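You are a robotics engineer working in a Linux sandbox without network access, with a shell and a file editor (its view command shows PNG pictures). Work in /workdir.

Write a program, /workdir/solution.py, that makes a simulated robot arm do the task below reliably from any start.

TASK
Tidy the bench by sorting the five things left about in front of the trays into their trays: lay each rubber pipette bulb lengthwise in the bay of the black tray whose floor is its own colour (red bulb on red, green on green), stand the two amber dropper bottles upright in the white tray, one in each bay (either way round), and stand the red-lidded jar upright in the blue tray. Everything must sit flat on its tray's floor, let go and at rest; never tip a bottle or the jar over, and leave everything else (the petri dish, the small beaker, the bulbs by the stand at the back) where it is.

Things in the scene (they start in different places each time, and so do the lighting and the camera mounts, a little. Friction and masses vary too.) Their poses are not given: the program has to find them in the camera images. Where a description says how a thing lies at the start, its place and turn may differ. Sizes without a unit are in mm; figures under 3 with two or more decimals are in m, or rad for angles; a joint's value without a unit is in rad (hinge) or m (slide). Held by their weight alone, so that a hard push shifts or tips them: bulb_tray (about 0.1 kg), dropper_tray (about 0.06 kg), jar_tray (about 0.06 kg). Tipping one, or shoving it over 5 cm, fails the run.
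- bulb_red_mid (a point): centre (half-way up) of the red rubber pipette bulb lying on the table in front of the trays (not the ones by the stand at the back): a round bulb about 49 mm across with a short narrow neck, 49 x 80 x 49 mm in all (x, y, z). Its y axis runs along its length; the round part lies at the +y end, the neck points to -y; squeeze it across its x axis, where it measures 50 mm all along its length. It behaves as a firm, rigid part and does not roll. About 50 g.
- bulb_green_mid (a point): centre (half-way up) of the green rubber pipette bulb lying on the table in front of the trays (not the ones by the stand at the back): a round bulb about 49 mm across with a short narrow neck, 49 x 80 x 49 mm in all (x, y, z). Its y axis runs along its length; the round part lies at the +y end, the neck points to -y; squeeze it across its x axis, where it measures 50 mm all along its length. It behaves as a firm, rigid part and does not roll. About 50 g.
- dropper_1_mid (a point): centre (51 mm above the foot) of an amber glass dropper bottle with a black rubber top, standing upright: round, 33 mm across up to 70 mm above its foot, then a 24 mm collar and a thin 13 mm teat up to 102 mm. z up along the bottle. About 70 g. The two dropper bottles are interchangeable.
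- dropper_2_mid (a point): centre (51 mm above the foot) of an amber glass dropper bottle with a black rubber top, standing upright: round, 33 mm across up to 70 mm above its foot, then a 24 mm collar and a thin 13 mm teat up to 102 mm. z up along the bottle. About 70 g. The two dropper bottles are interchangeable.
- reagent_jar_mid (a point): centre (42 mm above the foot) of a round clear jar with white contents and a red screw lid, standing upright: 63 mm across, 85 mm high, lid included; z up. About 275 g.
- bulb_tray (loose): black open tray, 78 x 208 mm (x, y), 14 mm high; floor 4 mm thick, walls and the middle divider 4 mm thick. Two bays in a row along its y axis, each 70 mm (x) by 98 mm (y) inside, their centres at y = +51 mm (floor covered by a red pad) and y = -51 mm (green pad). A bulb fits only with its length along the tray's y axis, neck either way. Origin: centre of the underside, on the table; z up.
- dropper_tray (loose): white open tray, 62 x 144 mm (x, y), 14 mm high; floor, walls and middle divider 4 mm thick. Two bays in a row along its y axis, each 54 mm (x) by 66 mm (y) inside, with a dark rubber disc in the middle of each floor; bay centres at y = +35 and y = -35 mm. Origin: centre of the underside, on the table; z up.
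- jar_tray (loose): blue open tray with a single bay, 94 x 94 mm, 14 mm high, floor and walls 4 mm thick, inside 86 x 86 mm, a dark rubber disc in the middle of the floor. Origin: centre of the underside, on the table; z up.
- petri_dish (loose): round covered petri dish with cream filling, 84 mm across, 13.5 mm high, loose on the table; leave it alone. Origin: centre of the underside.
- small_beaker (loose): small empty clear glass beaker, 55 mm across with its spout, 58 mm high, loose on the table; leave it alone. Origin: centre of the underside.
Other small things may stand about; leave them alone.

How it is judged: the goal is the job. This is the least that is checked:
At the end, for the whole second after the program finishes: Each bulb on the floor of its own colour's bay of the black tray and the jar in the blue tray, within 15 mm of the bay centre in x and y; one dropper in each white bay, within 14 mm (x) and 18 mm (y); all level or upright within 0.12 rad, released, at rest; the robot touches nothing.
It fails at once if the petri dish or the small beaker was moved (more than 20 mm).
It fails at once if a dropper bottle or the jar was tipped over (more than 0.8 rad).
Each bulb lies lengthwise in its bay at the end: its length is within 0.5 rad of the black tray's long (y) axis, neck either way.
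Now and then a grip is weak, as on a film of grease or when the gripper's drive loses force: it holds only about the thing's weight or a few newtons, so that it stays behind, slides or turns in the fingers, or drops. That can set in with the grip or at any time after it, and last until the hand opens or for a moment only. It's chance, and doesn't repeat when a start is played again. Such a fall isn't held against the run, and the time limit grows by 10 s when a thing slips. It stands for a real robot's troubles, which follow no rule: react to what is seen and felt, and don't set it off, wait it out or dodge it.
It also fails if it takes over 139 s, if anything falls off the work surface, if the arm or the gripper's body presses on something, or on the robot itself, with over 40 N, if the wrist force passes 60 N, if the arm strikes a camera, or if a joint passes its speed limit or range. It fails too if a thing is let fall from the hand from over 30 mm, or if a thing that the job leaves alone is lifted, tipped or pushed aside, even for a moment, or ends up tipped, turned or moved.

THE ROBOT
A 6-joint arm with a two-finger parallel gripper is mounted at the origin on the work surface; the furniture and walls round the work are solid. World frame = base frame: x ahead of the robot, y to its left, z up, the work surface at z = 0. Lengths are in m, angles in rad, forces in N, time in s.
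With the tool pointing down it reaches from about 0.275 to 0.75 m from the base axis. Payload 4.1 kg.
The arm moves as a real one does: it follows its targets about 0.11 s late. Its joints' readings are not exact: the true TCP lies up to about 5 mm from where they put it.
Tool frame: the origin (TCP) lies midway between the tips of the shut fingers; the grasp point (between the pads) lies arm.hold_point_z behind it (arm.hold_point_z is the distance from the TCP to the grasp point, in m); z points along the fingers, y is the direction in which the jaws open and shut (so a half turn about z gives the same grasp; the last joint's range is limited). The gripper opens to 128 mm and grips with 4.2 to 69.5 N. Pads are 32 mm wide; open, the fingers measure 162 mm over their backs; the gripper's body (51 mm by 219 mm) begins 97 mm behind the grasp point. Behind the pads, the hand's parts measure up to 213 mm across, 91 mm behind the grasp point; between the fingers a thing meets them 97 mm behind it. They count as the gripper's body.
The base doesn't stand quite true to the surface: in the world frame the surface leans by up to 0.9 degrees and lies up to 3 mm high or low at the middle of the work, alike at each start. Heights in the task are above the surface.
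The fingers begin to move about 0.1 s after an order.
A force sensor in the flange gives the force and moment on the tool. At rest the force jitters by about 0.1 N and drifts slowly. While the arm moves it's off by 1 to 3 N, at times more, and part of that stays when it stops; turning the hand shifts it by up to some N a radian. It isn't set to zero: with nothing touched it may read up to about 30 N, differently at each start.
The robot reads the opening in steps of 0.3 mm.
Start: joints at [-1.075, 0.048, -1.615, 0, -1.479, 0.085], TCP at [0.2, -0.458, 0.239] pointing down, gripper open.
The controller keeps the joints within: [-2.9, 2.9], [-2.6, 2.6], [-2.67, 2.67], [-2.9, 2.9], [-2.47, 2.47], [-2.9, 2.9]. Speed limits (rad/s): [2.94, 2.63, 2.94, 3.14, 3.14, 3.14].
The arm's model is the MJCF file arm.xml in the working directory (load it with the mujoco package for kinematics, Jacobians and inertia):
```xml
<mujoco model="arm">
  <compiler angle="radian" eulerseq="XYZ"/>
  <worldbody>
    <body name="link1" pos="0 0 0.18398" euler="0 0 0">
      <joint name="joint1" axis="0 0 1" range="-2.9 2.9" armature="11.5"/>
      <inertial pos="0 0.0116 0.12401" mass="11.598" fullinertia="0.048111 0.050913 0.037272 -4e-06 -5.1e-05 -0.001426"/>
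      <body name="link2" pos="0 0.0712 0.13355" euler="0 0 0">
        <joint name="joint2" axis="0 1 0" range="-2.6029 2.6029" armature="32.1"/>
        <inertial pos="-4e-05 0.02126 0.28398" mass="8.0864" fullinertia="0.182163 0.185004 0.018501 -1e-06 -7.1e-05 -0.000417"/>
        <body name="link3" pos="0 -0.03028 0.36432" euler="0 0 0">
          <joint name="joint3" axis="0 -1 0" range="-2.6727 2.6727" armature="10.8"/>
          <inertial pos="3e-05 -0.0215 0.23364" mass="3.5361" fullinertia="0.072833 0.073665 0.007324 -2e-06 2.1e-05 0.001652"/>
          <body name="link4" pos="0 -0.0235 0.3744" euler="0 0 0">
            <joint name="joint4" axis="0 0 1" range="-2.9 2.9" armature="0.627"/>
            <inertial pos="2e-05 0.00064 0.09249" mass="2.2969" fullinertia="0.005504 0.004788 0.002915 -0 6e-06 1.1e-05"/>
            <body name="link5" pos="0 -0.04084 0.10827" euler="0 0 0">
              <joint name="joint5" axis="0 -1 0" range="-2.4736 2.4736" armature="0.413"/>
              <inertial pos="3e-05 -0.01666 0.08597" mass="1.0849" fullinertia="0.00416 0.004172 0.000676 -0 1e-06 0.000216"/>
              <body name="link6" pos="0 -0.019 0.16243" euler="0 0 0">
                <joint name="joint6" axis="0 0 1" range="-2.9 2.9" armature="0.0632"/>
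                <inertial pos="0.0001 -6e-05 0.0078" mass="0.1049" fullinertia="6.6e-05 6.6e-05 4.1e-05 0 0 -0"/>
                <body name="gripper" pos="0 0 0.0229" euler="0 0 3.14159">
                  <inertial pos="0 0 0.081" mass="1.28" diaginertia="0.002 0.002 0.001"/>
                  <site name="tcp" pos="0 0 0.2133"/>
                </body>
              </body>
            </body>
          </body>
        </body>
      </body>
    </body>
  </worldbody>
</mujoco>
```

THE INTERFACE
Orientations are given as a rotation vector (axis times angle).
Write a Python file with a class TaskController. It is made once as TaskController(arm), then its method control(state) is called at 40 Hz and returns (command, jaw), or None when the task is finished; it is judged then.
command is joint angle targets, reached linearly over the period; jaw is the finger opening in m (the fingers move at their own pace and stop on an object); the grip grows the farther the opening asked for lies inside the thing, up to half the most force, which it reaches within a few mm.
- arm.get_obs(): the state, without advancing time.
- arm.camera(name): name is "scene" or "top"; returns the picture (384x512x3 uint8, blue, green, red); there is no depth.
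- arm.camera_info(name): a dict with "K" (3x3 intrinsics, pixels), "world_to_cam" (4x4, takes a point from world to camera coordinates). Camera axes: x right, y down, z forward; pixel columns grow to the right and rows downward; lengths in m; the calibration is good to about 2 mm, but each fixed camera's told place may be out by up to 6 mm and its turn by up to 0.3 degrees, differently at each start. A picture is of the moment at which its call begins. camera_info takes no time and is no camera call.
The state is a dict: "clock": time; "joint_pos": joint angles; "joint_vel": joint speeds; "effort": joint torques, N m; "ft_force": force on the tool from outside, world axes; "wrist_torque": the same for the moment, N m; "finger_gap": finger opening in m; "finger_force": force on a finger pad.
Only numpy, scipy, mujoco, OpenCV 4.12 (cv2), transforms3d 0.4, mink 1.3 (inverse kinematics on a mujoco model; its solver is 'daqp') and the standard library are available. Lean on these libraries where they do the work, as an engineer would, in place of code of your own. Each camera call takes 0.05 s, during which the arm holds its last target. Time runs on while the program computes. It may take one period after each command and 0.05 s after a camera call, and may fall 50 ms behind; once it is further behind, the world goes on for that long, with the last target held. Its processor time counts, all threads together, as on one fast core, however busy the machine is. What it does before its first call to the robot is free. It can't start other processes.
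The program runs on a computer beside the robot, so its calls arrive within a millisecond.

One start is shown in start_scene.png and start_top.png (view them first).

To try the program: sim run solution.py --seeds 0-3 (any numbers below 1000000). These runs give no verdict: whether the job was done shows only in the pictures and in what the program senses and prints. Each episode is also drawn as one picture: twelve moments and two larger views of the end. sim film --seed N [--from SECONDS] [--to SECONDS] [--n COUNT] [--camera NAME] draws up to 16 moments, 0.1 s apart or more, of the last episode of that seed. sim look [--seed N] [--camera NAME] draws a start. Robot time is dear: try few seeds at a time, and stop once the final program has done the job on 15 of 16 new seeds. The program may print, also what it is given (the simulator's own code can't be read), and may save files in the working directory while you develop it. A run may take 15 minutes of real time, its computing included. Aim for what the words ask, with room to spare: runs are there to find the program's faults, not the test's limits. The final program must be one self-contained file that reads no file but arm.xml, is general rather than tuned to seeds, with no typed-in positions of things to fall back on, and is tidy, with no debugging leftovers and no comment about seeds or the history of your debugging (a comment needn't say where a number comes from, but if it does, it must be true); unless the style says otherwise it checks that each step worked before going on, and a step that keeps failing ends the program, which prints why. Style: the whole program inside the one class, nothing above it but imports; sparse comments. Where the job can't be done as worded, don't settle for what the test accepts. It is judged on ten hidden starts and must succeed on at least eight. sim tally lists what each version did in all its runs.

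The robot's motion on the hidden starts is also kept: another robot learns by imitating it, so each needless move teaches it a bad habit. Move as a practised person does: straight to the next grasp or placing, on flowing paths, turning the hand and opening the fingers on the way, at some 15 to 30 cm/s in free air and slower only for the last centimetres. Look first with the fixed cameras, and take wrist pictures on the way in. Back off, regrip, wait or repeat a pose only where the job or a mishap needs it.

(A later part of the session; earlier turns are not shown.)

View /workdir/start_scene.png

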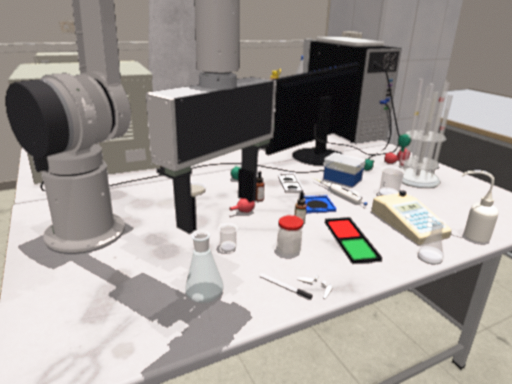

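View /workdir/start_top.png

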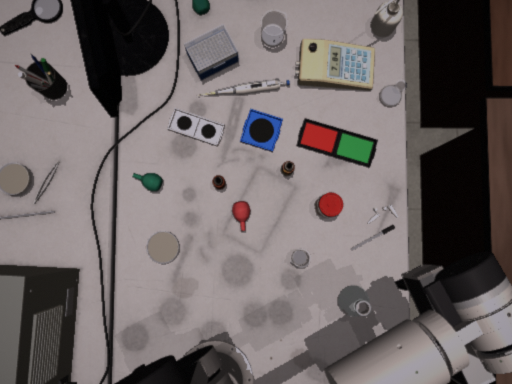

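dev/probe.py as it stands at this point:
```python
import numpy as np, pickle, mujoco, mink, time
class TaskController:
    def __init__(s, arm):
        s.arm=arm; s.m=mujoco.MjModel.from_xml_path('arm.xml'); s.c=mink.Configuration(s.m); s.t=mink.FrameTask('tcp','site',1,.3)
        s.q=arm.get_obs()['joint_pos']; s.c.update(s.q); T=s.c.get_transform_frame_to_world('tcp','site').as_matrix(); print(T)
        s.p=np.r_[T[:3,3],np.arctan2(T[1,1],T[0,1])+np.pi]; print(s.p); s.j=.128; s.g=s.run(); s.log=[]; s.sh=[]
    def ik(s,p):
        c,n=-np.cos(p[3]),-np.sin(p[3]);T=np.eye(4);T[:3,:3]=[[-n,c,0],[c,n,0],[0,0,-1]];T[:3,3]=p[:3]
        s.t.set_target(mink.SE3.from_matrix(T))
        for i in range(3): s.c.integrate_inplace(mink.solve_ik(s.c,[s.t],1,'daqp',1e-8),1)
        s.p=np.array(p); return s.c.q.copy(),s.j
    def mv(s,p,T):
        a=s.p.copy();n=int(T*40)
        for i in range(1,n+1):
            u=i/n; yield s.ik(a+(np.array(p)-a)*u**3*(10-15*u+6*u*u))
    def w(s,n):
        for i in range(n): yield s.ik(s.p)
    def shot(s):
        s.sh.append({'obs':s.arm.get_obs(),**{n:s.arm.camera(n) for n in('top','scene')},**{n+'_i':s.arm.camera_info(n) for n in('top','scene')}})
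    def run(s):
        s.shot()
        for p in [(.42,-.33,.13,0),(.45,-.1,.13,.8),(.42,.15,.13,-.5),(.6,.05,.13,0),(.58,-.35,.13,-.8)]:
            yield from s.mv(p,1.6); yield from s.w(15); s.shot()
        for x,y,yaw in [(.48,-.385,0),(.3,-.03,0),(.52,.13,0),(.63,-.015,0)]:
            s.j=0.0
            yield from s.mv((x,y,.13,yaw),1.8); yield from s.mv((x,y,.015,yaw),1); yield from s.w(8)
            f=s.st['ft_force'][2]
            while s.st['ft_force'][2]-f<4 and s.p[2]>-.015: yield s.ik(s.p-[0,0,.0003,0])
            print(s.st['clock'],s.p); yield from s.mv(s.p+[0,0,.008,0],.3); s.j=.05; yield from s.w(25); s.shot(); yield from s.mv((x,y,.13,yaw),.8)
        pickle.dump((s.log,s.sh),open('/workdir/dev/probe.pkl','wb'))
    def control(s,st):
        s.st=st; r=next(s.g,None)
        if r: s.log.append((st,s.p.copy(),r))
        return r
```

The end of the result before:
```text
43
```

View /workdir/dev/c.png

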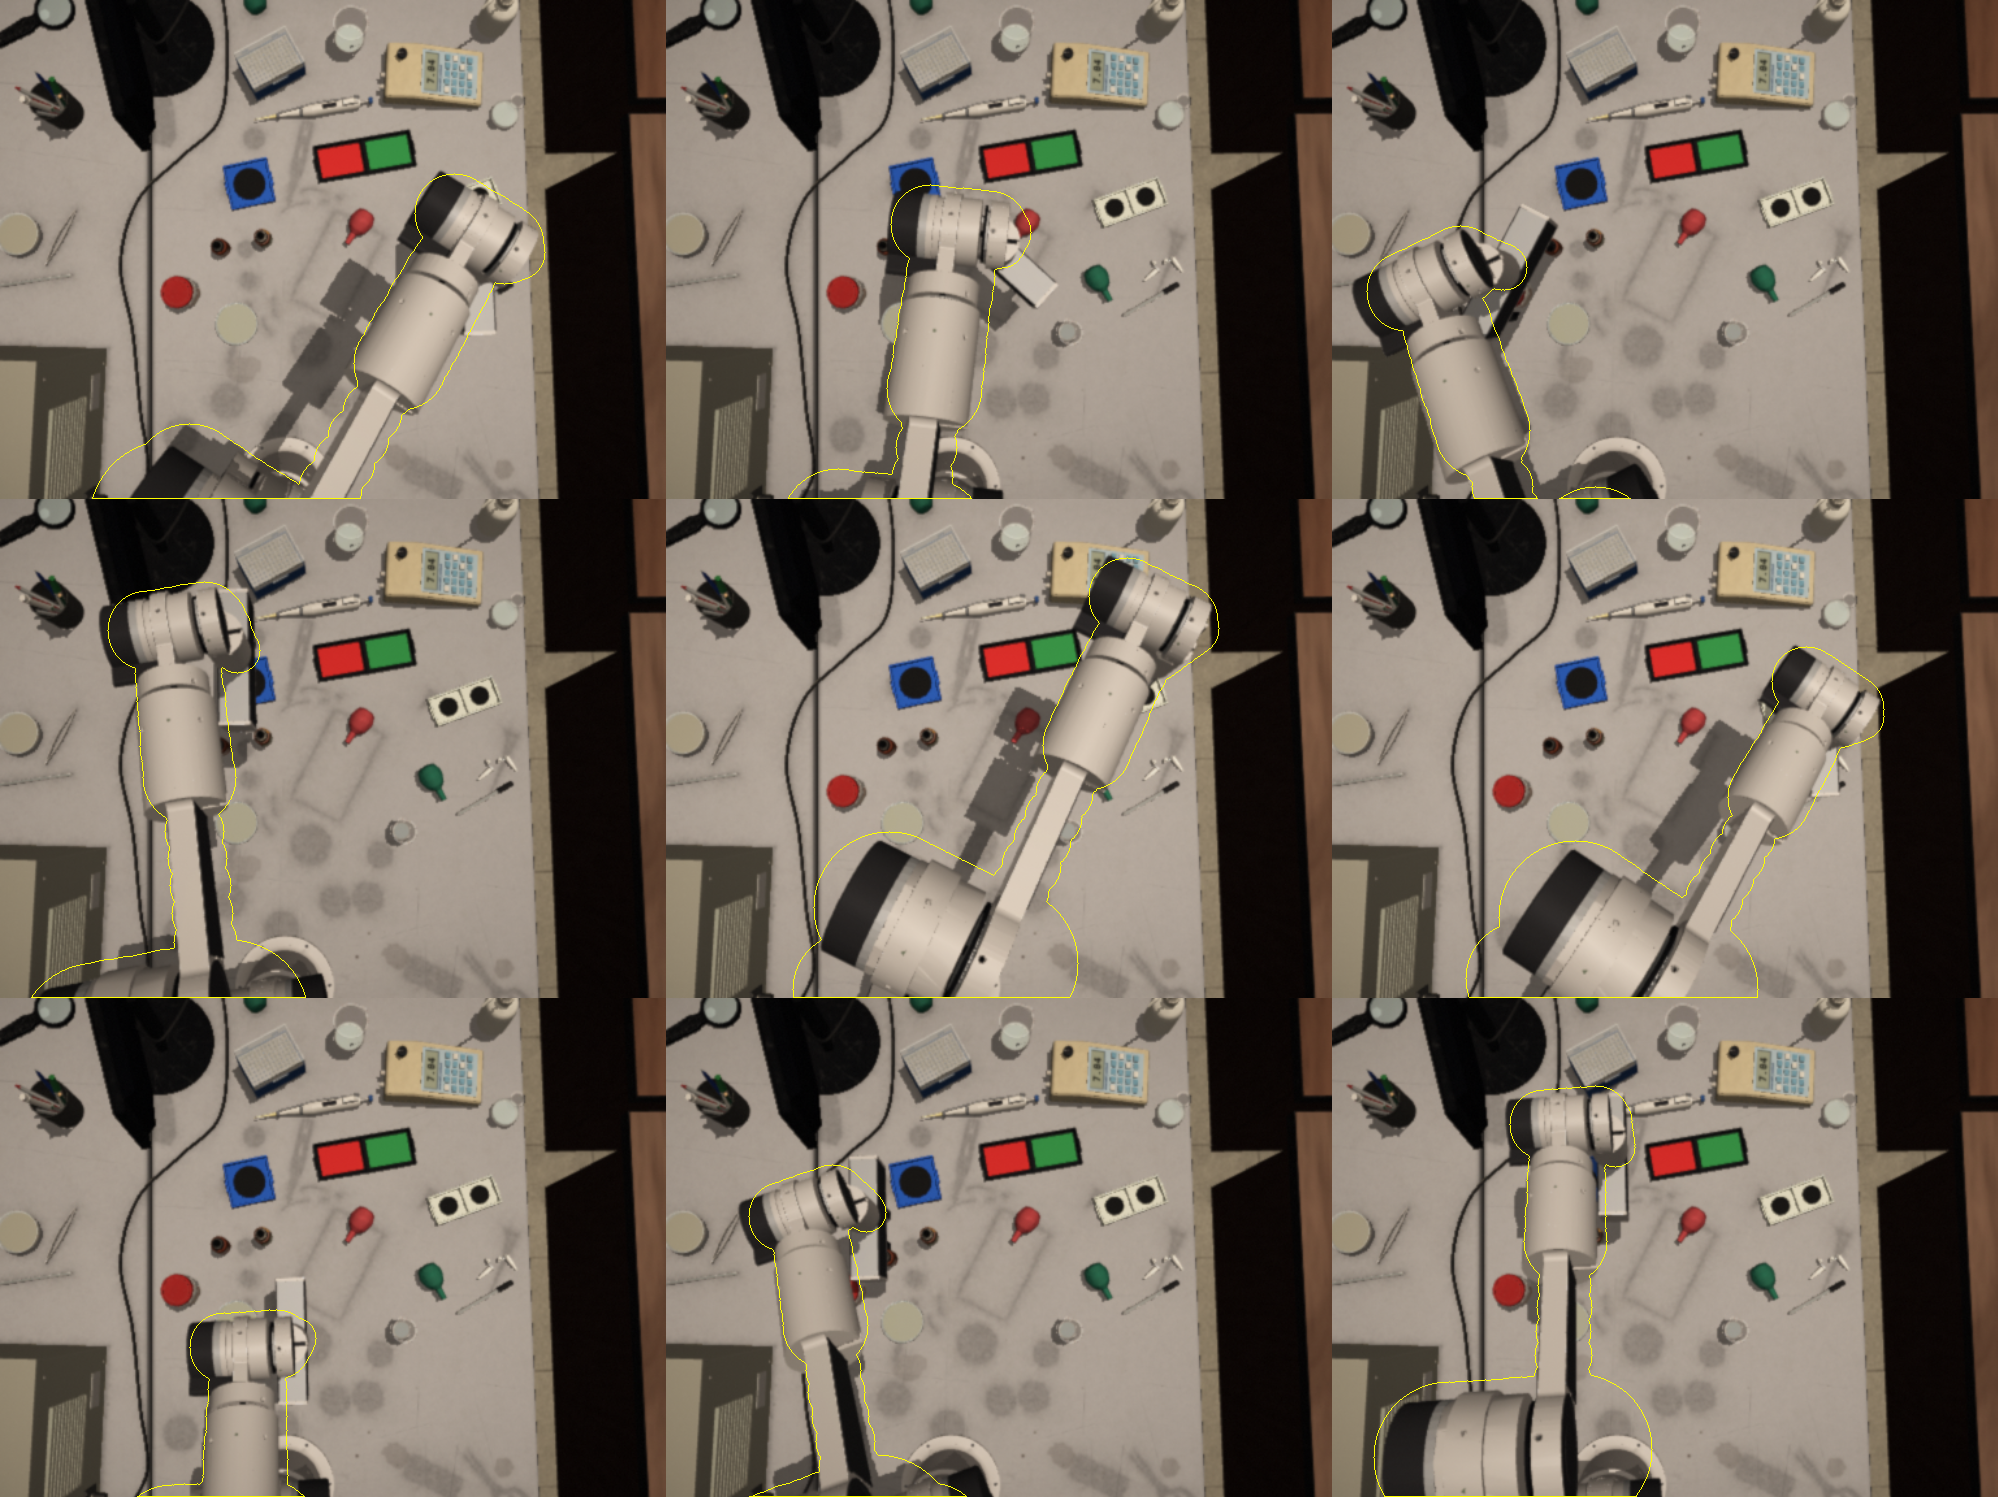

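```bash
cd /workdir; cat > solution.py <<'E'
import itertools
from collections import deque
from types import SimpleNamespace as Record

import cv2
import mink
import mujoco
import numpy as np
from scipy import ndimage, optimize


class TaskController:
    """Sorts the bulbs, dropper bottles and jar into their trays.

    A pose is (x, y, z, yaw) of the TCP pointing down, with z above the bench and yaw the
    direction of the jaws. Things and bays are kept where the top camera puts them; _true()
    corrects that by the camera's error, which is estimated from sightings of the hand.
    """

    class Stop(Exception):
        pass

    DT = 0.025
    # grip: fingertip height on the thing; carry: least height of its foot when travelling;
    # discs: its footprint as (place along its length, radius)
    KINDS = {
        'bulb': Record(width=0.050, top=0.049, grip=0.018, carry=0.045, speed=0.28,
                       discs=((-0.018, 0.030), (0.018, 0.030))),
        'dropper': Record(width=0.033, top=0.102, grip=0.044, carry=0.038, speed=0.22,
                          discs=((0.0, 0.017),)),
        'jar': Record(width=0.063, top=0.085, grip=0.050, carry=0.040, speed=0.22,
                      discs=((0.0, 0.032),)),
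    }
    FLOOR, RIM, GLASS = 0.004, 0.014, 0.060
    BENCH = np.array([0.0118, 0.0, -0.0041])  # the bench's lean: z = BENCH . (x, y, 1)
    VIEW_CORNER, VIEW_SIZE, CELL = np.array([0.22, -0.56]), (450, 290), 0.002
    HAND_TOP, HAND_END, HAND_SIDE = 0.211, 0.1095, 0.0245
    # capsules round the links, for what the arm hides from the camera
    LINKS = (('link2', (0, 0.03, 0), (0, 0.03, 0.36), 0.06),
             ('link3', (0, -0.02, 0), (0, 0.10, 0), 0.085),
             ('link3', (0, -0.0235, 0.05), (0, -0.0235, 0.27), 0.03),
             ('link4', (0, 0, -0.10), (0, 0, 0.04), 0.053),
             ('link4', (0, 0.045, 0.04), (0, 0.045, 0.10), 0.03),
             ('link5', (0, 0.005, 0), (0, 0.085, 0), 0.05),
             ('link5', (0, -0.019, 0), (0, -0.019, 0.17), 0.034))
    HAND = (('gripper', (0, -0.10, 0.01), (0, 0.10, 0.01), 0.035),
            ('gripper', (0, -0.10, 0.09), (0, 0.10, 0.09), 0.035),
            ('gripper', (0, -0.04, 0.18), (0, 0.04, 0.18), 0.025))

    def __init__(self, arm):
        self.arm = arm
        model = mujoco.MjModel.from_xml_path('arm.xml')
        self.target, self.actual = mink.Configuration(model), mink.Configuration(model)
        self.task = mink.FrameTask('tcp', 'site', 1.0, 0.3)
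        self.state = arm.get_obs()
        self.target.update(self.state['joint_pos'])
        self.pose = self._measured_pose()
        self.jaw = self.state['finger_gap']
        self.forces = deque(maxlen=12)

        info = arm.camera_info('top')
        self.projection = info['K'] @ info['world_to_cam'][:3]
        self.eye = np.linalg.inv(info['world_to_cam'])[:3, 3]
        self.error = np.zeros(6)
        self.error_cov = np.diag([0.004] * 3 + [0.003, 0.003, 0.004]) ** 2
        self.things, self.bays, self.glass = [], [], []
        self.script = self._run()

    def control(self, state):
        self.state = state
        self.forces.append(state['ft_force'][2])
        try:
            next(self.script)
        except StopIteration:
            return None
        except self.Stop as reason:
            print('Stopped:', reason)
            return None
        return self._solve(self.target, self.pose, 2), float(self.jaw)

    # ---- the job ----

    def _run(self):
        self._survey()
        while True:
            while any(t.bay is None for t in self.things):
                if not (yield from self._tidy(*self._next_job())):
                    yield from self._look_round()
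            yield from self._look_round()
            if all(t.bay is not None for t in self.things):
                print('All five things are in their trays.')
                return

    def _tidy(self, thing, bay):
        thing.tries += 1
        if thing.tries > 4:
            raise self.Stop(f'the {thing.name} is still not in its bay after four tries')
        pick_yaw, place_yaw = self._choose_yaws(thing, bay)
        if not (yield from self._pick(thing, pick_yaw)):
            return False
        return (yield from self._place(thing, bay, place_yaw))

    def _pick(self, thing, yaw):
        size = thing.size
        opening = size.width + 0.024
        outcome = yield from self._travel(
            lambda: np.r_[self._true(thing.xy), size.grip + thing.foot, yaw], opening=opening)
        if outcome:
            print(f'Met something on the way to the {thing.name}.')
            return False
        self.jaw = size.width + 0.012
        yield from self._wait(4)
        view = self._picture()
        self._sight_hand(view)
        self.jaw -= 0.002
        yield
        self._review(view, skip=thing)
        for _ in range(30):
            self.jaw = max(self.jaw - 0.003, size.width - 0.008)
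            yield
            if self.state['finger_force'] > 20:
                break
        if abs(self.state['finger_gap'] - size.width) > 0.006 or self.state['finger_force'] < 2:
            print(f'No proper grip on the {thing.name}.')
            yield from self._release(size)
            return False
        return True

    def _place(self, thing, bay, yaw):
        size, start = thing.size, self.pose.copy()
        rest = size.grip + self.FLOOR

        def goal():
            # The jaws centre the thing one way; the other way it keeps its offset in the hand.
            offset = (self._true(thing.xy) - start[:2]) @ self._across(start[3])
            return np.r_[self._true(bay.xy) - offset * self._across(yaw), rest + 0.003, yaw]

        gap = self.state['finger_gap']
        outcome = yield from self._travel(goal, held=thing, gap=gap)
        if outcome == 'lost':
            print(f'The {thing.name} slipped.')
            yield from self._release(size)
            return False
        height = yield from self._set_down(rest)
        yield from self._release(size)
        thing.xy, thing.yaw, thing.foot = bay.xy.copy(), yaw, self.FLOOR
        if outcome or height is None or abs(height - rest) > 0.006:
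            print(f'The {thing.name} did not meet the floor as expected.')
            return False
        thing.bay = bay
        return True

    def _set_down(self, rest):
        """Creeps down until the thing stands; returns the TCP's height then."""
        while self.pose[2] > rest - 0.006:
            self.pose[2] -= 0.012 * self.DT
            yield
            height = self._measured_pose()[2]
            if self._push() > 3.0:
                self.pose[2] = height
                return height
        return None

    def _release(self, size):
        self.jaw = size.width + 0.016
        for _ in range(20):
            yield
            if self.state['finger_gap'] > self.jaw - 0.006:
                break

    def _look_round(self):
        """Draws the hand back until the camera sees all five things, and finds them afresh."""
        for attempt in range(3):
            goal = self._lookout(0.03 + 0.05 * attempt)
            yield from self._travel(lambda: goal, opening=self.jaw, straddle=False)
            yield from self._wait(5)
            missing = self._review(self._picture())
            if not missing:
                return
        raise self.Stop(f'the {missing[0].name} is hidden, gone or no longer upright')

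    # ---- planning ----

    @staticmethod
    def _along(yaw):
        return np.array([np.cos(yaw), np.sin(yaw)])

    @staticmethod
    def _across(yaw):
        return np.array([-np.sin(yaw), np.cos(yaw)])

    @staticmethod
    def _fold(angle):
        return (angle + np.pi / 2) % np.pi - np.pi / 2

    def _discs(self, thing, bay=None):
        """Rows of (x, y, radius, top) that cover a thing, where it is or in a bay."""
        at, foot = (bay, self.FLOOR) if bay else (thing, thing.foot)
        return [(*(at.xy + d * self._across(at.yaw)), r, foot + thing.size.top)
                for d, r in thing.size.discs]

    def _obstacles(self, skip=None):
        rows = [d for t in self.things if t is not skip for d in self._discs(t)]
        rows += [(*xy, 0.030, self.GLASS) for xy in self.glass]
        return np.array([(*self._true(np.array(r[:2])), *r[2:]) for r in rows])

    def _finger_room(self, poses, opening, obstacles):
        """Sideways room between the fingers and each obstacle, for each pose."""
        away = obstacles[None, :, :2] - poses[:, None, :2]
        along = np.abs(np.einsum('pok,kp->po', away, self._along(poses[:, 3])))
        across = np.abs(np.einsum('pok,kp->po', away, self._across(poses[:, 3])))
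        return np.hypot(np.maximum(along - opening / 2 - 0.017, 0),
                        np.maximum(across - 0.016, 0)) - obstacles[:, 2]

    def _safe_height(self, poses, opening, obstacles, held=None):
        """The least TCP height at each pose."""
        near = self._finger_room(poses, opening, obstacles) < 0.010
        height = np.max(near * (obstacles[:, 3] + 0.012), axis=1)
        if held is None:
            return np.maximum(height, 0.045)
        size = held.size
        foot = np.full(len(poses), size.carry)
        for d, r in size.discs:
            centre = poses[:, :2] + d * self._across(poses[:, 3]).T
            room = np.linalg.norm(centre[:, None] - obstacles[:, :2], axis=2) - obstacles[:, 2] - r
            over = obstacles[:, 3] + size.carry - self.RIM
            foot = np.maximum(foot, np.max((room < 0.012) * over, axis=1))
        return np.maximum(height, foot + size.grip)

    def _next_job(self):
        """The first move of the shortest order that carries least over other things."""
        todo = [t for t in self.things if t.bay is None]
        free = [b for b in self.bays if all(t.bay is not b for t in self.things)]
        jobs = [(t, b) for t in todo for b in free if b.name == t.name]
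        length, nuisance, opener = [], np.zeros((len(jobs), len(jobs), 2)), []
        for i, (thing, bay) in enumerate(jobs):
            size = thing.size
            pick = np.r_[thing.xy, size.grip, thing.yaw]
            line = np.linspace(pick, np.r_[bay.xy, 0, thing.yaw + self._fold(bay.yaw - thing.yaw)], 30)
            length.append(np.linalg.norm(bay.xy - thing.xy))
            for j, (other, other_bay) in enumerate(jobs):
                for done in (0, 1) if other is not thing else ():
                    discs = np.array(self._discs(other, other_bay if done else None))
                    rise = self._safe_height(line, size.width, discs, thing).max()
                    room = self._finger_room(line[:1], size.width + 0.024, discs).min()
                    nuisance[i, j, done] = (rise - size.grip - size.carry) * (
                        4 if thing.kind == 'bulb' else 10)
                    if thing.kind == 'bulb':
                        nuisance[i, j, done] += 50 * max(0.015 - room, 0)
            opener.append(np.linalg.norm(thing.xy - self.pose[:2]))
            if self._doubt(thing.xy) > 0.003:
                pick[3] = self._choose_yaws(thing, bay)[0]
                self.actual.update(self.state['joint_pos'])
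                self._solve(self.actual, pick, 8)
                opener[i] += 0.0 if self._hand_ends() else 0.5

        def cost(order):
            total = opener[order[0]] + sum(length[i] for i in order)
            for i, j in zip(order, order[1:]):
                total += np.linalg.norm(jobs[i][1].xy - jobs[j][0].xy)
            return total + sum(nuisance[i, j, 0] + nuisance[j, i, 1]
                               for i, j in itertools.combinations(order, 2))

        sets = [s for s in itertools.combinations(range(len(jobs)), len(todo))
                if len({id(part) for i in s for part in jobs[i]}) == 2 * len(todo)]
        return jobs[min((o for s in sets for o in itertools.permutations(s)), key=cost)[0]]

    def _wrist_ok(self, xy, yaw):
        return abs(np.arctan2(xy[1], xy[0]) - yaw + np.pi / 2) < 2.7

    def _choose_yaws(self, thing, bay):
        """Jaw directions for picking and placing: clear of the neighbours, with least turning."""
        obstacles = self._obstacles(skip=thing)
        obstacles = obstacles[obstacles[:, 3] > thing.size.grip - 0.010]
        if thing.kind == 'bulb':
            picks = thing.yaw + np.pi * np.arange(-2, 3)
        else:
            picks = self.pose[3] + np.arange(-32, 33) * 0.1
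        poses = np.c_[np.tile(np.r_[self._true(thing.xy), 0], (len(picks), 1)), picks]
        rooms = self._finger_room(poses, thing.size.width + 0.024, obstacles).min(axis=1)
        options = []
        for pick, room in zip(picks, rooms):
            for half in (0, np.pi):
                # Round things go in with the hand's long body nearly along x, clear of the back.
                place = half + (bay.yaw if thing.kind == 'bulb' else np.clip(pick - half, -0.35, 0.1))
                # Close to the base, tall clutter may stand under a body that points inward.
                inward = max(0.27 - thing.xy[0] + self.HAND_END * abs(np.cos(pick)), 0)
                if self._wrist_ok(thing.xy, pick) and self._wrist_ok(bay.xy, place):
                    turn = abs(pick - self.pose[3]) + 1.2 * abs(place - pick)
                    options.append((turn + 200 * max(0.025 - room, 0) + 60 * inward, pick, place))
        if not options:
            raise self.Stop(f'the wrist cannot turn to the {thing.name}')
        return min(options)[1:]

    def _lookout(self, margin):
        """The nearest pose from which the arm hides none of the things."""
        spots = np.array([np.r_[t.xy + margin * self._along(a), 0.04]
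                          for t in self.things for a in np.arange(8) * np.pi / 4])
        poses = [np.array([r * np.cos(a), r * np.sin(a), 0.17, self.pose[3]])
                 for r in np.arange(0.30, 0.62, 0.04) for a in np.arange(-1.2, 0.5, 0.1)]
        poses.sort(key=lambda p: np.linalg.norm(p[:2] - self.pose[:2]))
        self.actual.update(self.state['joint_pos'])
        for pose in poses:
            if pose[0] < 0.28:
                pose[2] = 0.20
            if self._wrist_ok(pose, pose[3]):
                self._solve(self.actual, pose, 2)
                if not self._hidden(spots, self.LINKS + self.HAND).any():
                    return pose
        return np.r_[0.45 * self._along(-1.2), 0.20, np.clip(self.pose[3], -2.2, 3.0)]

    # ---- motion ----

    def _bench(self, xy):
        return self.BENCH @ (xy[0], xy[1], 1.0)

    def _solve(self, config, pose, steps):
        frame = np.eye(4)
        c, s = self._along(pose[3])
        frame[:3, :3] = [[s, -c, 0], [-c, -s, 0], [0, 0, -1]]
        frame[:3, 3] = pose[0], pose[1], pose[2] + self._bench(pose)
        self.task.set_target(mink.SE3.from_matrix(frame))
        for _ in range(steps):
            config.integrate_inplace(mink.solve_ik(config, [self.task], 1.0, 'daqp', 1e-6), 1.0)
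        return config.q

    def _tcp(self):
        return self.actual.get_transform_frame_to_world('tcp', 'site').as_matrix()

    def _measured_pose(self):
        q = self.state['joint_pos']
        self.actual.update(q)
        tcp = self._tcp()
        rough = q[0] - q[5] + np.pi / 2
        yaw = rough + self._fold(np.arctan2(tcp[1, 1], tcp[0, 1]) - rough)
        return np.r_[tcp[:2, 3], tcp[2, 3] - self._bench(tcp[:2, 3]), yaw]

    def _push(self):
        """The rise of the upward force over its recent level."""
        forces = list(self.forces)
        return forces[-1] - np.median(forces[:-3] or forces)

    def _wait(self, ticks):
        for _ in range(ticks):
            yield

    def _stroke(self, seconds, ramp):
        """Progress from 0 to 1, tick by tick: a steady speed with smoothed ends."""
        speed = np.convolve(np.ones(max(int(np.ceil(seconds / self.DT)), 2)),
                            np.hanning(int(ramp / self.DT) + 2)[1:-1])
        return np.cumsum(speed) / speed.sum()

    def _route(self, goal, opening, held, straddle):
        """Rise, travel and descent, overlapped as far as the obstacles allow."""
        start, step = self.pose, goal - self.pose
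        distance, turn = np.linalg.norm(step[:2]), abs(step[3])
        speed = held.size.speed if held else 0.30
        side = self._stroke(max(distance / speed, turn / 1.7), 0.4)
        line = start + side[:, None] * step
        need = self._safe_height(line, opening, self._obstacles(skip=held), held)
        if start[0] < 0.28:
            need[line[:, 0] < 0.34] = 0.17
        if not straddle:
            need[:] = np.maximum(need, 0.12)
        sweep = distance + 0.05 * turn
        need[side * sweep < 0.002] = 0
        if straddle:
            need[(1 - side) * sweep < 0.002] = 0
        top = max(need.max() + 0.010, start[2], goal[2])
        rise = self._stroke((top - start[2]) / (0.16 if held else 0.22), 0.3)
        fall = self._stroke((top - goal[2]) / (0.10 if held else 0.16), 0.4)

        def at(stroke, ticks):
            return np.interp(ticks, np.arange(-1, len(stroke)), np.r_[0, stroke])

        def height(ticks, fall_from):
            return (start[2] + (top - start[2]) * at(rise, ticks)
                    - (top - goal[2]) * at(fall, ticks - fall_from))

        ticks = np.arange(len(side))
        lead = next(k for k in itertools.count() if (height(ticks + k, 1e6) >= need).all())
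        fall_from = next(k for k in itertools.count(len(rise) - 4)
                         if (height(ticks + lead, k) >= need).all())
        ticks = np.arange(max(lead + len(side), fall_from + len(fall)))
        progress = at(side, ticks - lead)
        path = start + progress[:, None] * step
        path[:, 2] = height(ticks, fall_from)
        return path, progress

    def _travel(self, goal, opening=None, held=None, gap=None, straddle=True):
        """Moves to goal(). Returns None, 'lost' (the held thing) or 'contact'."""
        aim = goal()
        path, progress = self._route(aim, gap or max(opening, min(self.jaw, 0.09)), held, straddle)
        if held:
            path = path[:-3]
        wanted, easing, shift = np.zeros(4), np.zeros(4), np.zeros(4)
        next_look = 0
        for tick, (pose, done) in enumerate(zip(path, progress)):
            measured = self._measured_pose()
            if (straddle and tick >= next_look and 0.3 < done < 0.999
                    and self._doubt(aim[:2]) > 0.0025
                    and np.linalg.norm(aim[:2] - measured[:2]) < 0.2 and self._hand_ends()):
                self._sight_hand(self._picture())
                wanted, next_look = goal() - aim, tick + 12
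            easing += 0.3 * (wanted - easing)
            shift += 0.3 * (easing - shift)
            landing = done > 0.9 and pose[2] < self.pose[2] - shift[2]
            self.pose = pose + shift
            if held is None and done > 0.3:
                self.jaw = opening
            elif held and landing:
                # A lighter grip gives way if the thing lands early.
                self.jaw = gap - 0.0015
            yield
            if held and (self.state['finger_gap'] < gap - 0.004 or self.state['finger_force'] < 0.3):
                return 'lost'
            if landing and self._push() > 8.0:
                self.pose[2] = self._measured_pose()[2]
                return 'contact'
        self.pose += wanted - shift
        return None

    # ---- the camera's error ----

    def _error_jacobian(self, point):
        """How a shift and turn of the camera moves a point seen at a known height."""
        ray = point - self.eye
        slide = np.c_[np.eye(2), -ray[:2] / ray[2]]
        return slide @ np.c_[np.eye(3), np.cross(np.eye(3), ray).T]

    def _true(self, xy):
        return xy + self._error_jacobian(np.r_[xy, 0.03]) @ self.error

    def _doubt(self, xy):
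        jacobian = self._error_jacobian(np.r_[xy, 0.03])
        return np.sqrt(np.trace(jacobian @ self.error_cov @ jacobian.T) / 2)

    def _hidden(self, points, capsules):
        """Which points the arm, posed as self.actual, hides from the camera."""
        rays = points - self.eye
        rays /= np.linalg.norm(rays, axis=1, keepdims=True)
        hidden = np.zeros(len(points), bool)
        for name, a, b, radius in capsules:
            body = self.actual.data.body(name)
            balls = body.xpos + np.linspace(a, b, 8) @ body.xmat.reshape(3, 3).T - self.eye
            hidden |= ((balls ** 2).sum(axis=1) - (rays @ balls.T) ** 2 < radius ** 2).any(axis=1)
        return hidden

    def _hand_ends(self):
        """Which ends of the gripper body's top face are in plain view."""
        tcp, ends = self._tcp(), []
        for end in (-1, 1):
            corners = np.array([(x, end * y, -self.HAND_TOP, 1) for x in (-0.028, 0.028)
                                for y in (self.HAND_END - 0.020, self.HAND_END + 0.004)]) @ tcp.T
            pixels = corners @ self.projection.T
            pixels = pixels[:, :2] / pixels[:, 2:]
            if ((pixels > 8) & (pixels < (504, 376))).all() and not self._hidden(
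                    corners[:, :3], self.LINKS).any():
                ends.append(end)
        return ends

    def _find_hand_end(self, view, end):
        """The seen offset (tool x, y) of an end of the top face, a light plate with dark sides."""
        reach, half, length = 20, 50, 80
        mm = np.array([[1, 0, -half], [0, end, end * (1000 * self.HAND_END - half)],
                       [0, 0, -1000 * self.HAND_TOP], [0, 0, 1000]]) / 1000
        patch = cv2.warpPerspective(view.grey, self.projection @ self._tcp() @ mm,
                                    (2 * half + 1, length), flags=cv2.INTER_CUBIC | cv2.WARP_INVERSE_MAP)
        patch = np.log(np.maximum(patch, 0) + 0.15)
        gy, gx = np.gradient(ndimage.gaussian_filter(patch, 0.7))
        dy, dx = np.mgrid[-reach:reach + 0.1:0.5, -reach:reach + 0.1:0.5]

        def edge(gradient, window, x, y):
            strength = cv2.blur(np.tanh(gradient / 0.08), window)
            return ndimage.map_coordinates(strength, [half + y + dy, half + x + dx], order=1)

        side = 1000 * self.HAND_SIDE
        edges = np.array([edge(gx, (1, 15), -side, -13), edge(-gx, (1, 15), side, -13),
                          edge(-gy, (39, 1), 0, 0)])
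        score = ndimage.gaussian_filter(edges.sum(axis=0) + edges.min(axis=0), 1.5)
        best = np.unravel_index(score.argmax(), score.shape)
        if edges[:, best[0], best[1]].min() < 0.15 or score[best] < 1.3:
            return None
        return np.array([dx[best], end * dy[best]]) / 1000

    def _sight_hand(self, view):
        """Kalman update of the camera's error from where the hand is seen."""
        self.actual.update(view.q)
        tcp = self._tcp()
        for end in self._hand_ends():
            offset = self._find_hand_end(view, end)
            if offset is None:
                continue
            jacobian = self._error_jacobian((tcp @ (0, end * self.HAND_END, -self.HAND_TOP, 1))[:3])
            residual = -tcp[:2, :2] @ offset - jacobian @ self.error
            weight = np.linalg.inv(jacobian @ self.error_cov @ jacobian.T + 0.0013 ** 2 * np.eye(2))
            if residual @ weight @ residual < 14:
                gain = self.error_cov @ jacobian.T @ weight
                self.error += gain @ residual
                self.error_cov -= gain @ jacobian @ self.error_cov

    # ---- finding things ----

    def _picture(self):
        q = self.arm.get_obs()['joint_pos']
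        image = self.arm.camera('top').astype(np.float32)
        if not self.things:
            self.white = np.median(self._map(image, 0.0)[50:, 50:400].reshape(-1, 3), axis=0)
        b, g, r = cv2.split(image / self.white)
        return Record(q=q, r=r, g=g, b=b, grey=(r + g + b) / 3)

    def _map(self, image, height):
        """The picture resampled on a grid at this height: rows along x, columns along y."""
        grid = np.array([[0, self.CELL, self.VIEW_CORNER[0]], [self.CELL, 0, self.VIEW_CORNER[1]], [0, 0, 1]])
        plane = np.array([[1, 0, 0], [0, 1, 0], self.BENCH + (0, 0, height), [0, 0, 1]])
        return cv2.warpPerspective(image, self.projection @ plane @ grid, self.VIEW_SIZE,
                                   flags=cv2.INTER_LINEAR | cv2.WARP_INVERSE_MAP)

    def _ring(self, grid, inner, outer):
        """The mean of a map over a ring round each cell."""
        n = int(outer / self.CELL) + 1
        radius = np.hypot(*np.mgrid[-n:n + 1, -n:n + 1])
        kernel = (np.clip(outer / self.CELL - radius + 0.5, 0, 1)
                  * np.clip(radius - inner / self.CELL + 1, 0, 1))
        return cv2.filter2D(grid, -1, (kernel / kernel.sum()).astype(np.float32))

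    def _sample(self, grid, xy):
        return ndimage.map_coordinates(grid, ((np.atleast_2d(xy) - self.VIEW_CORNER) / self.CELL).T, order=1)

    def _peaks(self, score, count, least, apart):
        score, found = score.copy(), []
        for _ in range(count):
            _, best, _, (col, row) = cv2.minMaxLoc(score)
            if best < least:
                break
            r0, c0 = max(row - 2, 0), max(col - 2, 0)
            cap = score[r0:row + 3, c0:col + 3]
            cap = np.maximum(cap - (best + cap.mean()) / 2, 1e-9)
            found.append(self.VIEW_CORNER + self.CELL * (np.array(ndimage.center_of_mass(cap)) + (r0, c0)))
            cv2.circle(score, (col, row), int(apart / self.CELL), 0, -1)
        return found

    def _blank(self, grid, xy, radius):
        row, col = np.round((xy - self.VIEW_CORNER) / self.CELL).astype(int)
        cv2.circle(grid, (int(col), int(row)), int(radius / self.CELL), 0, -1)

    @staticmethod
    def _ramp(value, low, high):
        return np.clip((value - low) / (high - low), 0, 1)

    def _colour(self, view, name):
        """How red or green each pixel is, from 0 to 1, in light or shade."""
        if name == 'red':
            return self._ramp((view.r - view.g) / (view.r + view.g + 0.1), 0.08, 0.28)
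        lead = np.minimum(view.g - view.r, view.g - view.b + 0.05)
        return self._ramp(lead / (view.r + view.g + 0.1), 0.03, 0.15)

    def _find_pad(self, view, colour):
        grid = self._map(self._colour(view, colour), 0.009)
        mask = cv2.morphologyEx((grid > 0.5).astype(np.uint8), cv2.MORPH_OPEN, np.ones((3, 3)))
        for contour in cv2.findContours(mask, cv2.RETR_EXTERNAL, cv2.CHAIN_APPROX_NONE)[0]:
            box = cv2.minAreaRect(contour)
            short, long = np.sort(box[1]) * self.CELL
            if (0.056 < short < 0.076 and 0.084 < long < 0.104
                    and cv2.contourArea(contour) > 0.85 * box[1][0] * box[1][1]):
                m = cv2.moments(contour)
                return self.VIEW_CORNER + self.CELL * np.array([m['m01'], m['m10']]) / m['m00']
        return None

    def _find_bays(self, view, droppers):
        """The bays of whichever trays are empty and in plain view."""
        bays = []

        def add_pair(names, a, b, pitch):
            yaw = self._fold(np.arctan2(*(a - b)[::-1]) + np.pi / 2)
            for name, sign in zip(names, (1, -1)):
                xy = (a + b) / 2 + sign * pitch / 2 * (a - b) / np.linalg.norm(a - b)
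                bays.append(Record(name=name, xy=xy, yaw=yaw))

        red, green = self._find_pad(view, 'red'), self._find_pad(view, 'green')
        if red is not None and green is not None:
            add_pair(('red bulb', 'green bulb'), red, green, 0.102)

        blue = self._map(self._ramp((view.b - view.r) / (view.b + view.r + 0.1), 0.1, 0.35), 0.005)
        score = self._ring(blue, 0.036, 0.044) - self._ring(blue, 0, 0.033)
        bays += [Record(name='jar', xy=xy, yaw=0.0) for xy in self._peaks(score, 1, 0.6, 0.05)]

        light = self._map(self._ramp(view.grey, 0.2, 0.7), 0.005)
        score = self._ring(light, 0.020, 0.026) - self._ring(light, 0, 0.018)
        for xy in droppers:
            self._blank(score, xy, 0.035)
        for a, b in itertools.combinations(self._peaks(score, 6, 0.35, 0.03), 2):
            if abs(np.linalg.norm(a - b) - 0.070) < 0.004:
                add_pair(('dropper', 'dropper'), a, b, 0.070)
                break
        return bays

    def _find_jar(self, view):
        red = self._map(self._colour(view, 'red'), 0.080)
        found = self._peaks(self._ring(red, 0, 0.031) - self._ring(red, 0.034, 0.042), 1, 0.72, 0.05)
        return [(xy, 0.0) for xy in found]

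    def _find_droppers(self, view):
        """An upright bottle shows as a black teat above an amber shoulder."""
        amber = self._map(self._ramp((view.r - view.b) / (view.r + view.b + 0.1), 0.04, 0.18), 0.064)
        score = (self._ring(amber, 0.012, 0.016) - 0.7 * self._ring(amber, 0, 0.006)
                 - self._ring(amber, 0.022, 0.028))
        grey = self._map(view.grey, 0.094)
        teat = self._ring(grey, 0.008, 0.011) - self._ring(grey, 0, 0.006)
        found = []
        for xy in self._peaks(score, 2, 0.3, 0.03):
            elsewhere = np.ones_like(teat)
            self._blank(elsewhere, xy, 0.004)
            tip = self._peaks((0.3 * teat + 1 - self._ring(grey, 0, 0.006)) * (1 - elsewhere), 1, 0.3, 0.01)
            found += [((xy + t) / 2, 0.0) for t in tip]
        return found

    def _find_bulb(self, view, colour, jar):
        member = self._colour(view, colour)
        for xy in jar:
            pixel = self.projection @ np.r_[xy, 0.080, 1]
            cv2.circle(member, tuple(int(v) for v in np.round(pixel[:2] / pixel[2])), 14, 0, -1)
        grid = self._map(member, 0.025)
        found = self._peaks(self._ring(grid, 0, 0.022) - self._ring(grid, 0.028, 0.036), 1, 0.5, 0.05)
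        if not found:
            return []
        u, v = np.mgrid[-0.032:0.0321:0.002, -0.048:0.0481:0.002].reshape(2, -1)
        outside = np.minimum((np.hypot(u / 0.0245, (v - 0.012) / 0.028) - 1) * 0.026,
                             np.maximum(np.abs(u) - 0.007, np.abs(v + 0.02) - 0.02))
        u, v, outside = (a[np.abs(outside) < 0.007] for a in (u, v, outside))
        weight = -np.tanh(outside / 0.002)

        def misfit(p):
            points = p[:2] + np.outer(u, self._along(p[2])) + np.outer(v, self._across(p[2]))
            return -np.mean(weight * (2 * self._sample(grid, points) - 1))

        guess = min((np.r_[found[0] - 0.012 * self._across(a), a] for a in np.arange(24) * np.pi / 12),
                    key=misfit)
        simplex = guess + np.r_[np.zeros((1, 3)), np.diag([0.003, 0.003, 0.12])]
        fit = optimize.minimize(misfit, guess, method='Nelder-Mead',
                                options={'initial_simplex': simplex, 'maxfev': 60})
        return [(fit.x[:2], self._fold(fit.x[2]))] if fit.fun < -0.45 else []

    def _find_things(self, view):
        found = {'jar': self._find_jar(view), 'dropper': self._find_droppers(view)}
        for colour in ('red', 'green'):
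            found[f'{colour} bulb'] = self._find_bulb(view, colour, [xy for xy, _ in found['jar']])
        return found

    def _find_glass(self, view):
        """Clear glassware shows only as a faint ring, edged all the way round."""
        grid = cv2.GaussianBlur(self._map(np.log(view.grey + 0.1), 0.02), (0, 0), 0.8)
        gx, gy = np.gradient(grid)
        score = np.zeros_like(grid)
        for angle in np.arange(16) * np.pi / 8:
            c, s = self._along(angle)
            radial = np.tanh(np.maximum(np.abs(gx * c + gy * s) - np.abs(gy * c - gx * s), 0) / 0.02)
            score += np.max([np.roll(radial, (-round(r * c), -round(r * s)), (0, 1))
                             for r in (9, 10, 11, 12, 13)], axis=0) / 16
        score = cv2.GaussianBlur(score, (0, 0), 1.0)
        for known in self.things + self.bays:
            self._blank(score, known.xy, 0.055)
        return self._peaks(score, 3, 0.55, 0.04)

    def _survey(self):
        view = self._picture()
        found = self._find_things(view)
        self.bays = self._find_bays(view, [xy for xy, _ in found['dropper']])
        for name, places in found.items():
            count, kind = 2 if name == 'dropper' else 1, name.split()[-1]
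            if len(places) != count or sum(b.name == name for b in self.bays) != count:
                raise self.Stop(f'cannot find the {name} or its tray')
            self.things += [Record(name=name, kind=kind, size=self.KINDS[kind], xy=xy, yaw=yaw,
                                   foot=0.0, bay=None, tries=0) for xy, yaw in places]
        self.glass = self._find_glass(view)
        self._sight_hand(view)

    def _review(self, view, skip=None):
        return []
E
cat > dev/off.py <<'E'
import pickle,cv2,numpy as np,sys,os,time,glob
os.chdir('/workdir');sys.path.insert(0,'.')
from solution import TaskController as TC
class Arm:
    def __init__(s,img,info,obs): s.img,s.info,s.obs=img,info,obs
    def camera(s,n): return s.img
    def camera_info(s,n): return s.info
    def get_obs(s): return s.obs
D=[pickle.load(open(f'dev/s{i}.pkl','rb')) for i in range(12)]
def arms():
    for i,d in enumerate(D): yield f's{i}',Arm(d['top'][0],d['top_i'],d['obs'])
    for f in sorted(glob.glob('pics/look_1??.png')): yield f[-7:-4],Arm(cv2.imread(f),D[3]['top_i'],D[0]['obs'])
def draw(c,img,k=1.6):
    im=cv2.resize(img,None,fx=k,fy=k,interpolation=2)
    def px(xy,z): u=c.projection@np.r_[xy,z,1];return tuple((((u[:2]/u[2]+.5)*k-.5)*8).astype(int))
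    for t in c.things:
        if t.kind=='bulb':
            cv2.polylines(im,[np.array([px(t.xy+a*.025*c._along(t.yaw)+b*.04*c._across(t.yaw),.025) for a,b in((1,1),(1,-1),(-1,-1),(-1,1))])],True,(0,255,255),1,16,3)
        else: cv2.circle(im,px(t.xy,t.size.top-.006),int(8*k*(14 if t.kind=='jar' else 4)),(0,255,255),1,16,3)
    for b in c.bays: cv2.circle(im,px(b.xy,.005),24,(255,255,255),1,16,3)
    for g in c.glass: cv2.circle(im,px(g,.02),int(8*k*12),(255,0,255),1,16,3)
    return im[int(70*k):int(320*k),int(100*k):int(420*k)]
if __name__=='__main__':
  o=[]
  for n,a in arms():
    c=TC(a);t=time.process_time()
    try: c._survey();t1=time.process_time();j=c._next_job()[0].name
    except TC.Stop as e: print(n,e);j='';t1=t
    if n[0]=='s':print(n,j,round(t1-t,2),round(time.process_time()-t1,2),(1000*(c._true(np.array([.5,-.1]))-[.5,-.1])).round(1),round(1000*c._doubt([.5,-.1]),1))
    im=draw(c,a.img,1.25).copy();cv2.putText(im,n,(5,15),0,.5,(0,255,255));o.append(im)
  o+=[o[0]*0]*(-len(o)%30)
  for k in range(len(o)//30): cv2.imwrite(f'dev/o{k}.png',np.vstack([np.hstack(o[k*30+r*5:k*30+r*5+5]) for r in range(6)]))
  L,S=pickle.load(open('dev/probe.pkl','rb'))
  a=Arm(S[0]['top'],S[0]['top_i'],S[0]['obs']);c=TC(a);c._survey()
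  for s in S:
    a.img,a.obs=s['top'],s['obs'];v=c._picture();c.actual.update(v.q)
    for e in c._hand_ends():
        f=c._find_hand_end(v,e);print(e,None if f is None else (-1000*c._tcp()[:2,:2]@f).round(1),end=' ')
    c._sight_hand(v);print('|',(1000*(c._true(np.array([.5,-.1]))-[.5,-.1])).round(1),round(1000*c._doubt([.5,-.1]),1))
E
python dev/off.py
```

View /workdir/dev/o0.png

View /workdir/dev/o1.png

```text
s0 green bulb 0.14 0.03 [0. 0.] 5.7
s1 red bulb 0.13 0.03 [0. 0.] 5.7
s2 dropper 0.13 0.03 [0. 0.] 5.8
s3 red bulb 0.13 0.03 [0. 0.] 5.8
s4 dropper 0.13 0.03 [0. 0.] 5.8
s5 red bulb 0.13 0.03 [0. 0.] 5.7
s6 red bulb 0.13 0.03 [0. 0.] 5.8
s7 dropper 0.13 0.03 [0. 0.] 5.7
s8 jar 0.13 0.03 [0. 0.] 5.8
s9 red bulb 0.13 0.03 [0. 0.] 5.8
s10 green bulb 0.13 0.03 [0. 0.] 5.8
s11 green bulb 0.13 0.03 [0. 0.] 5.7
| [0. 0.] 5.7
| [0. 0.] 5.7
1 [ 3.7 -9.1] | [ 3.9 -9.5] 1.7
-1 [ 5.5 -7.6] | [ 5.  -9.1] 1.3
| [ 5.  -9.1] 1.3
| [ 5.  -9.1] 1.3
| [ 5.  -9.1] 1.3
-1 [ 4. -9.] | [ 4.7 -9.4] 1.1
-1 [ 6. -9.] | [ 5.  -9.6] 0.9
| [ 5.  -9.6] 0.9
```

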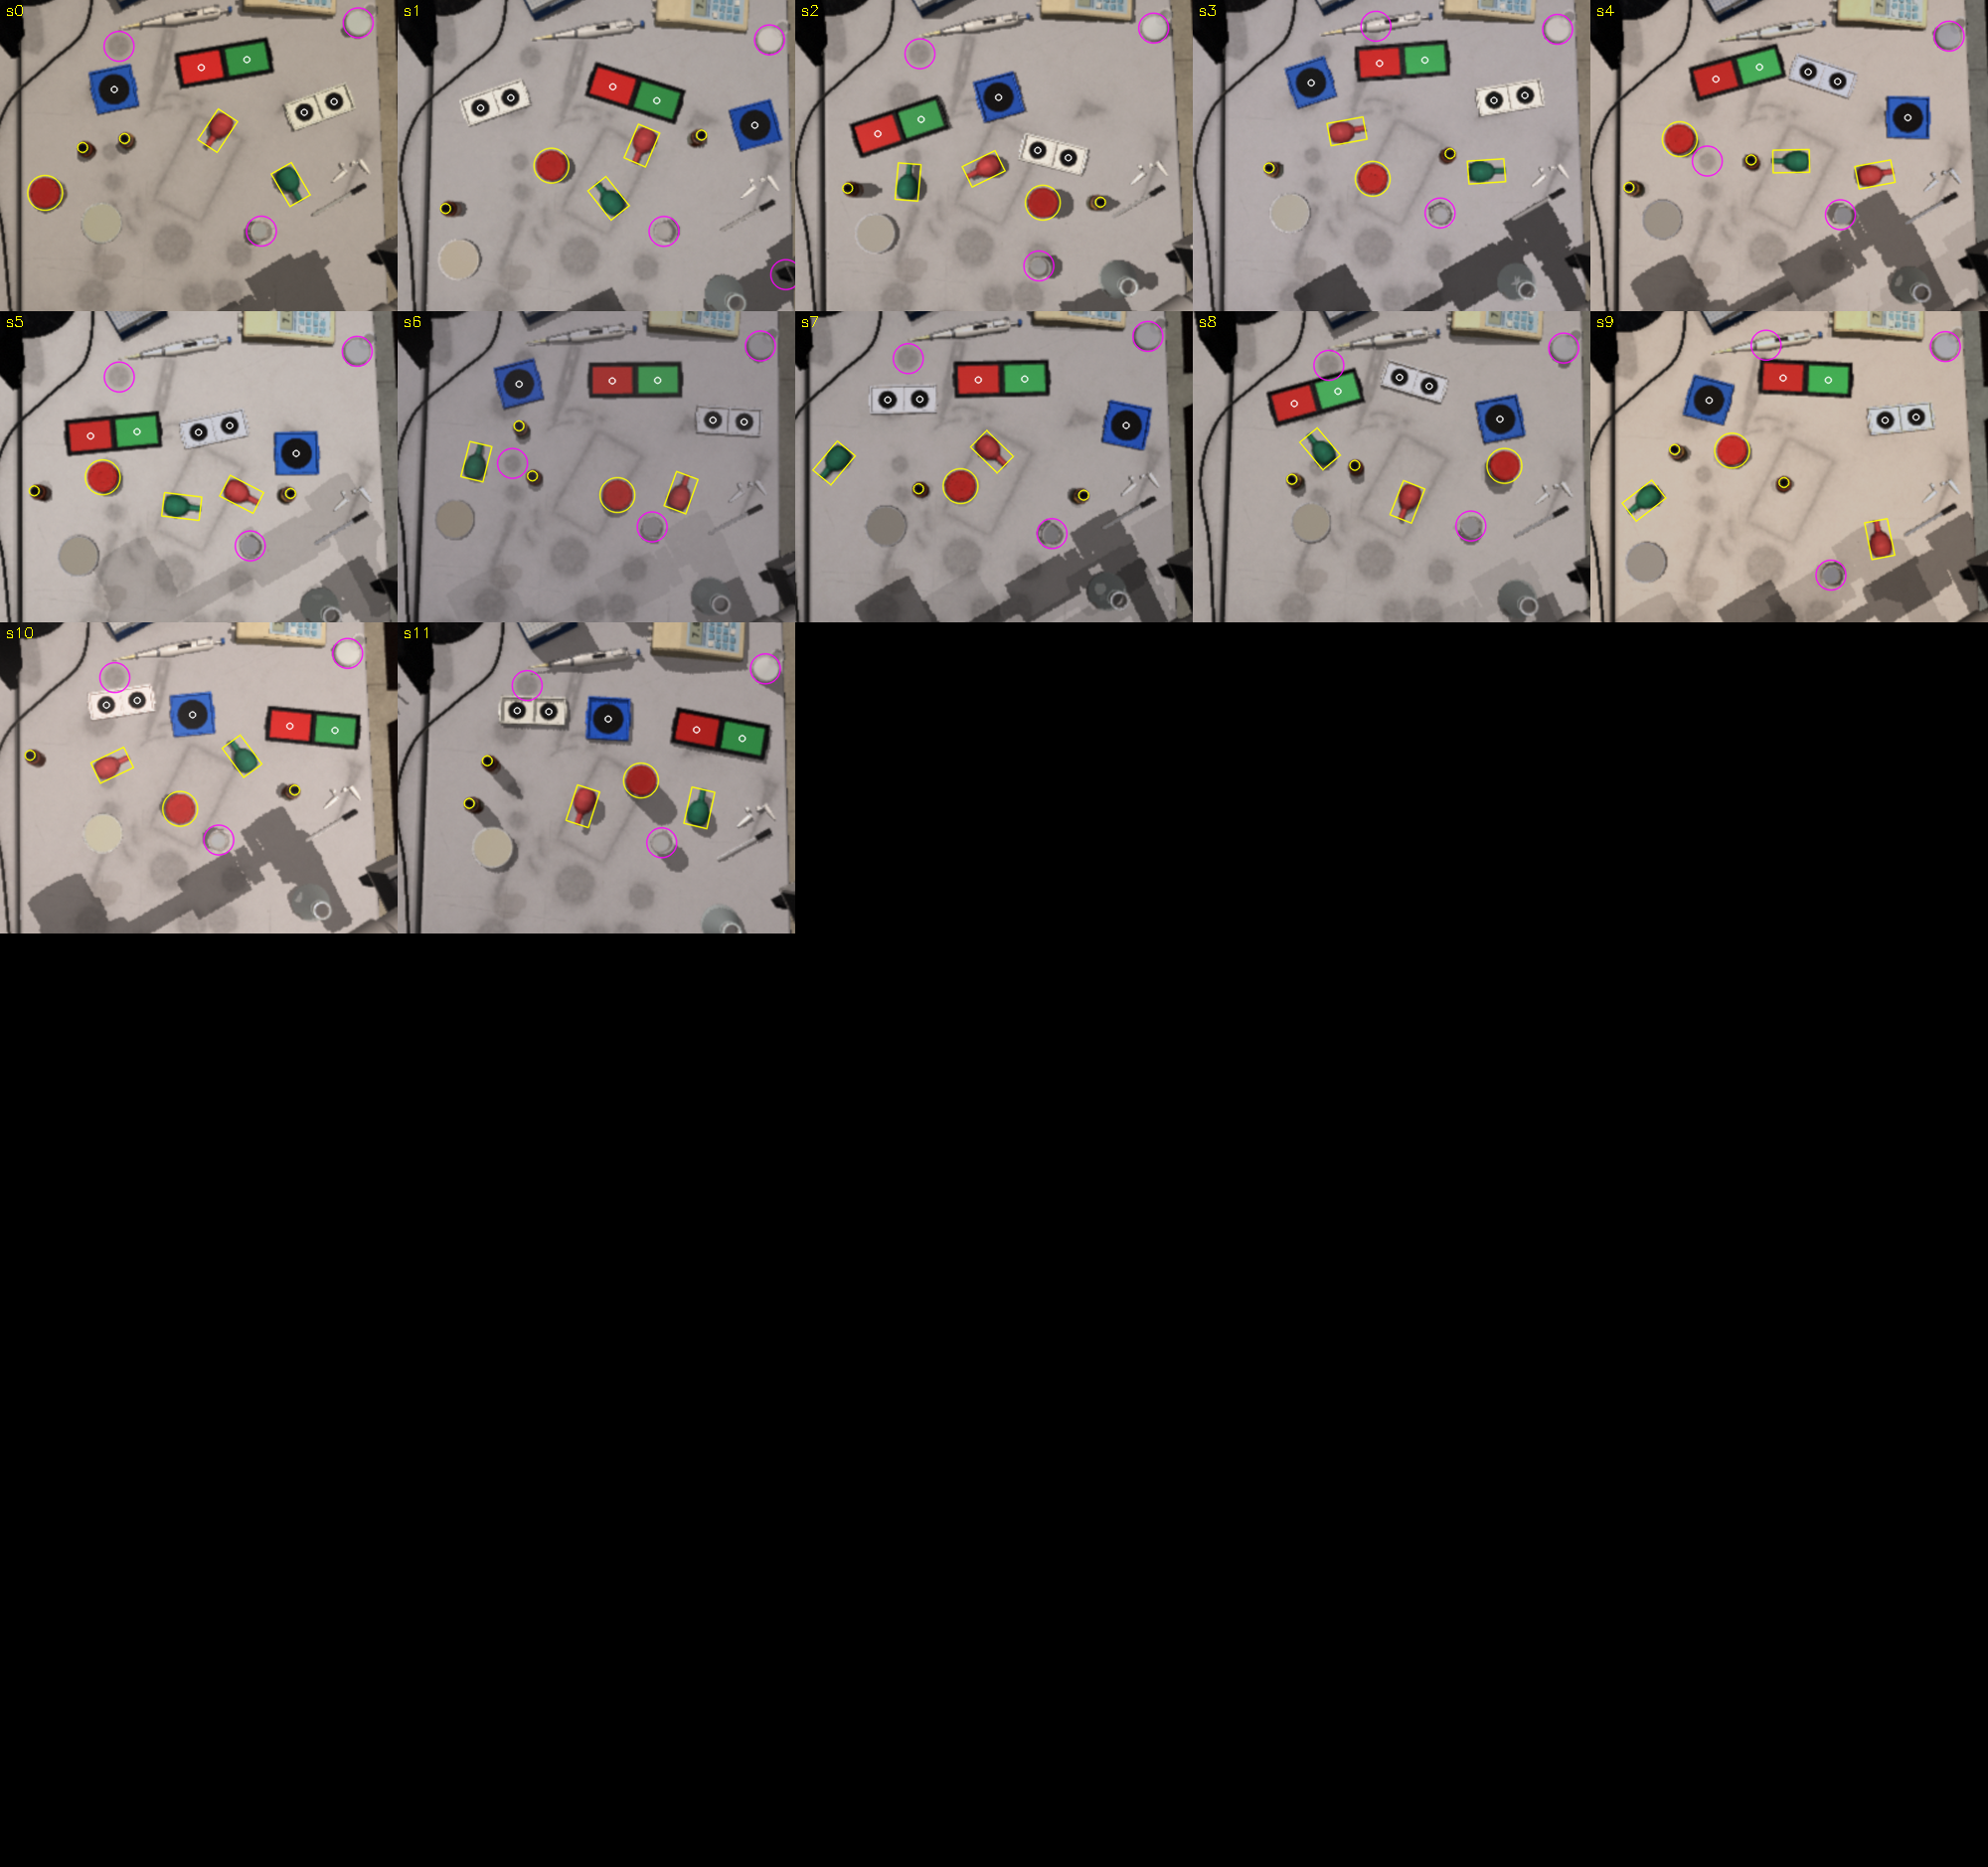

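```text
The path /workdir/dev/o1.png does not exist. Please provide a valid path.
```

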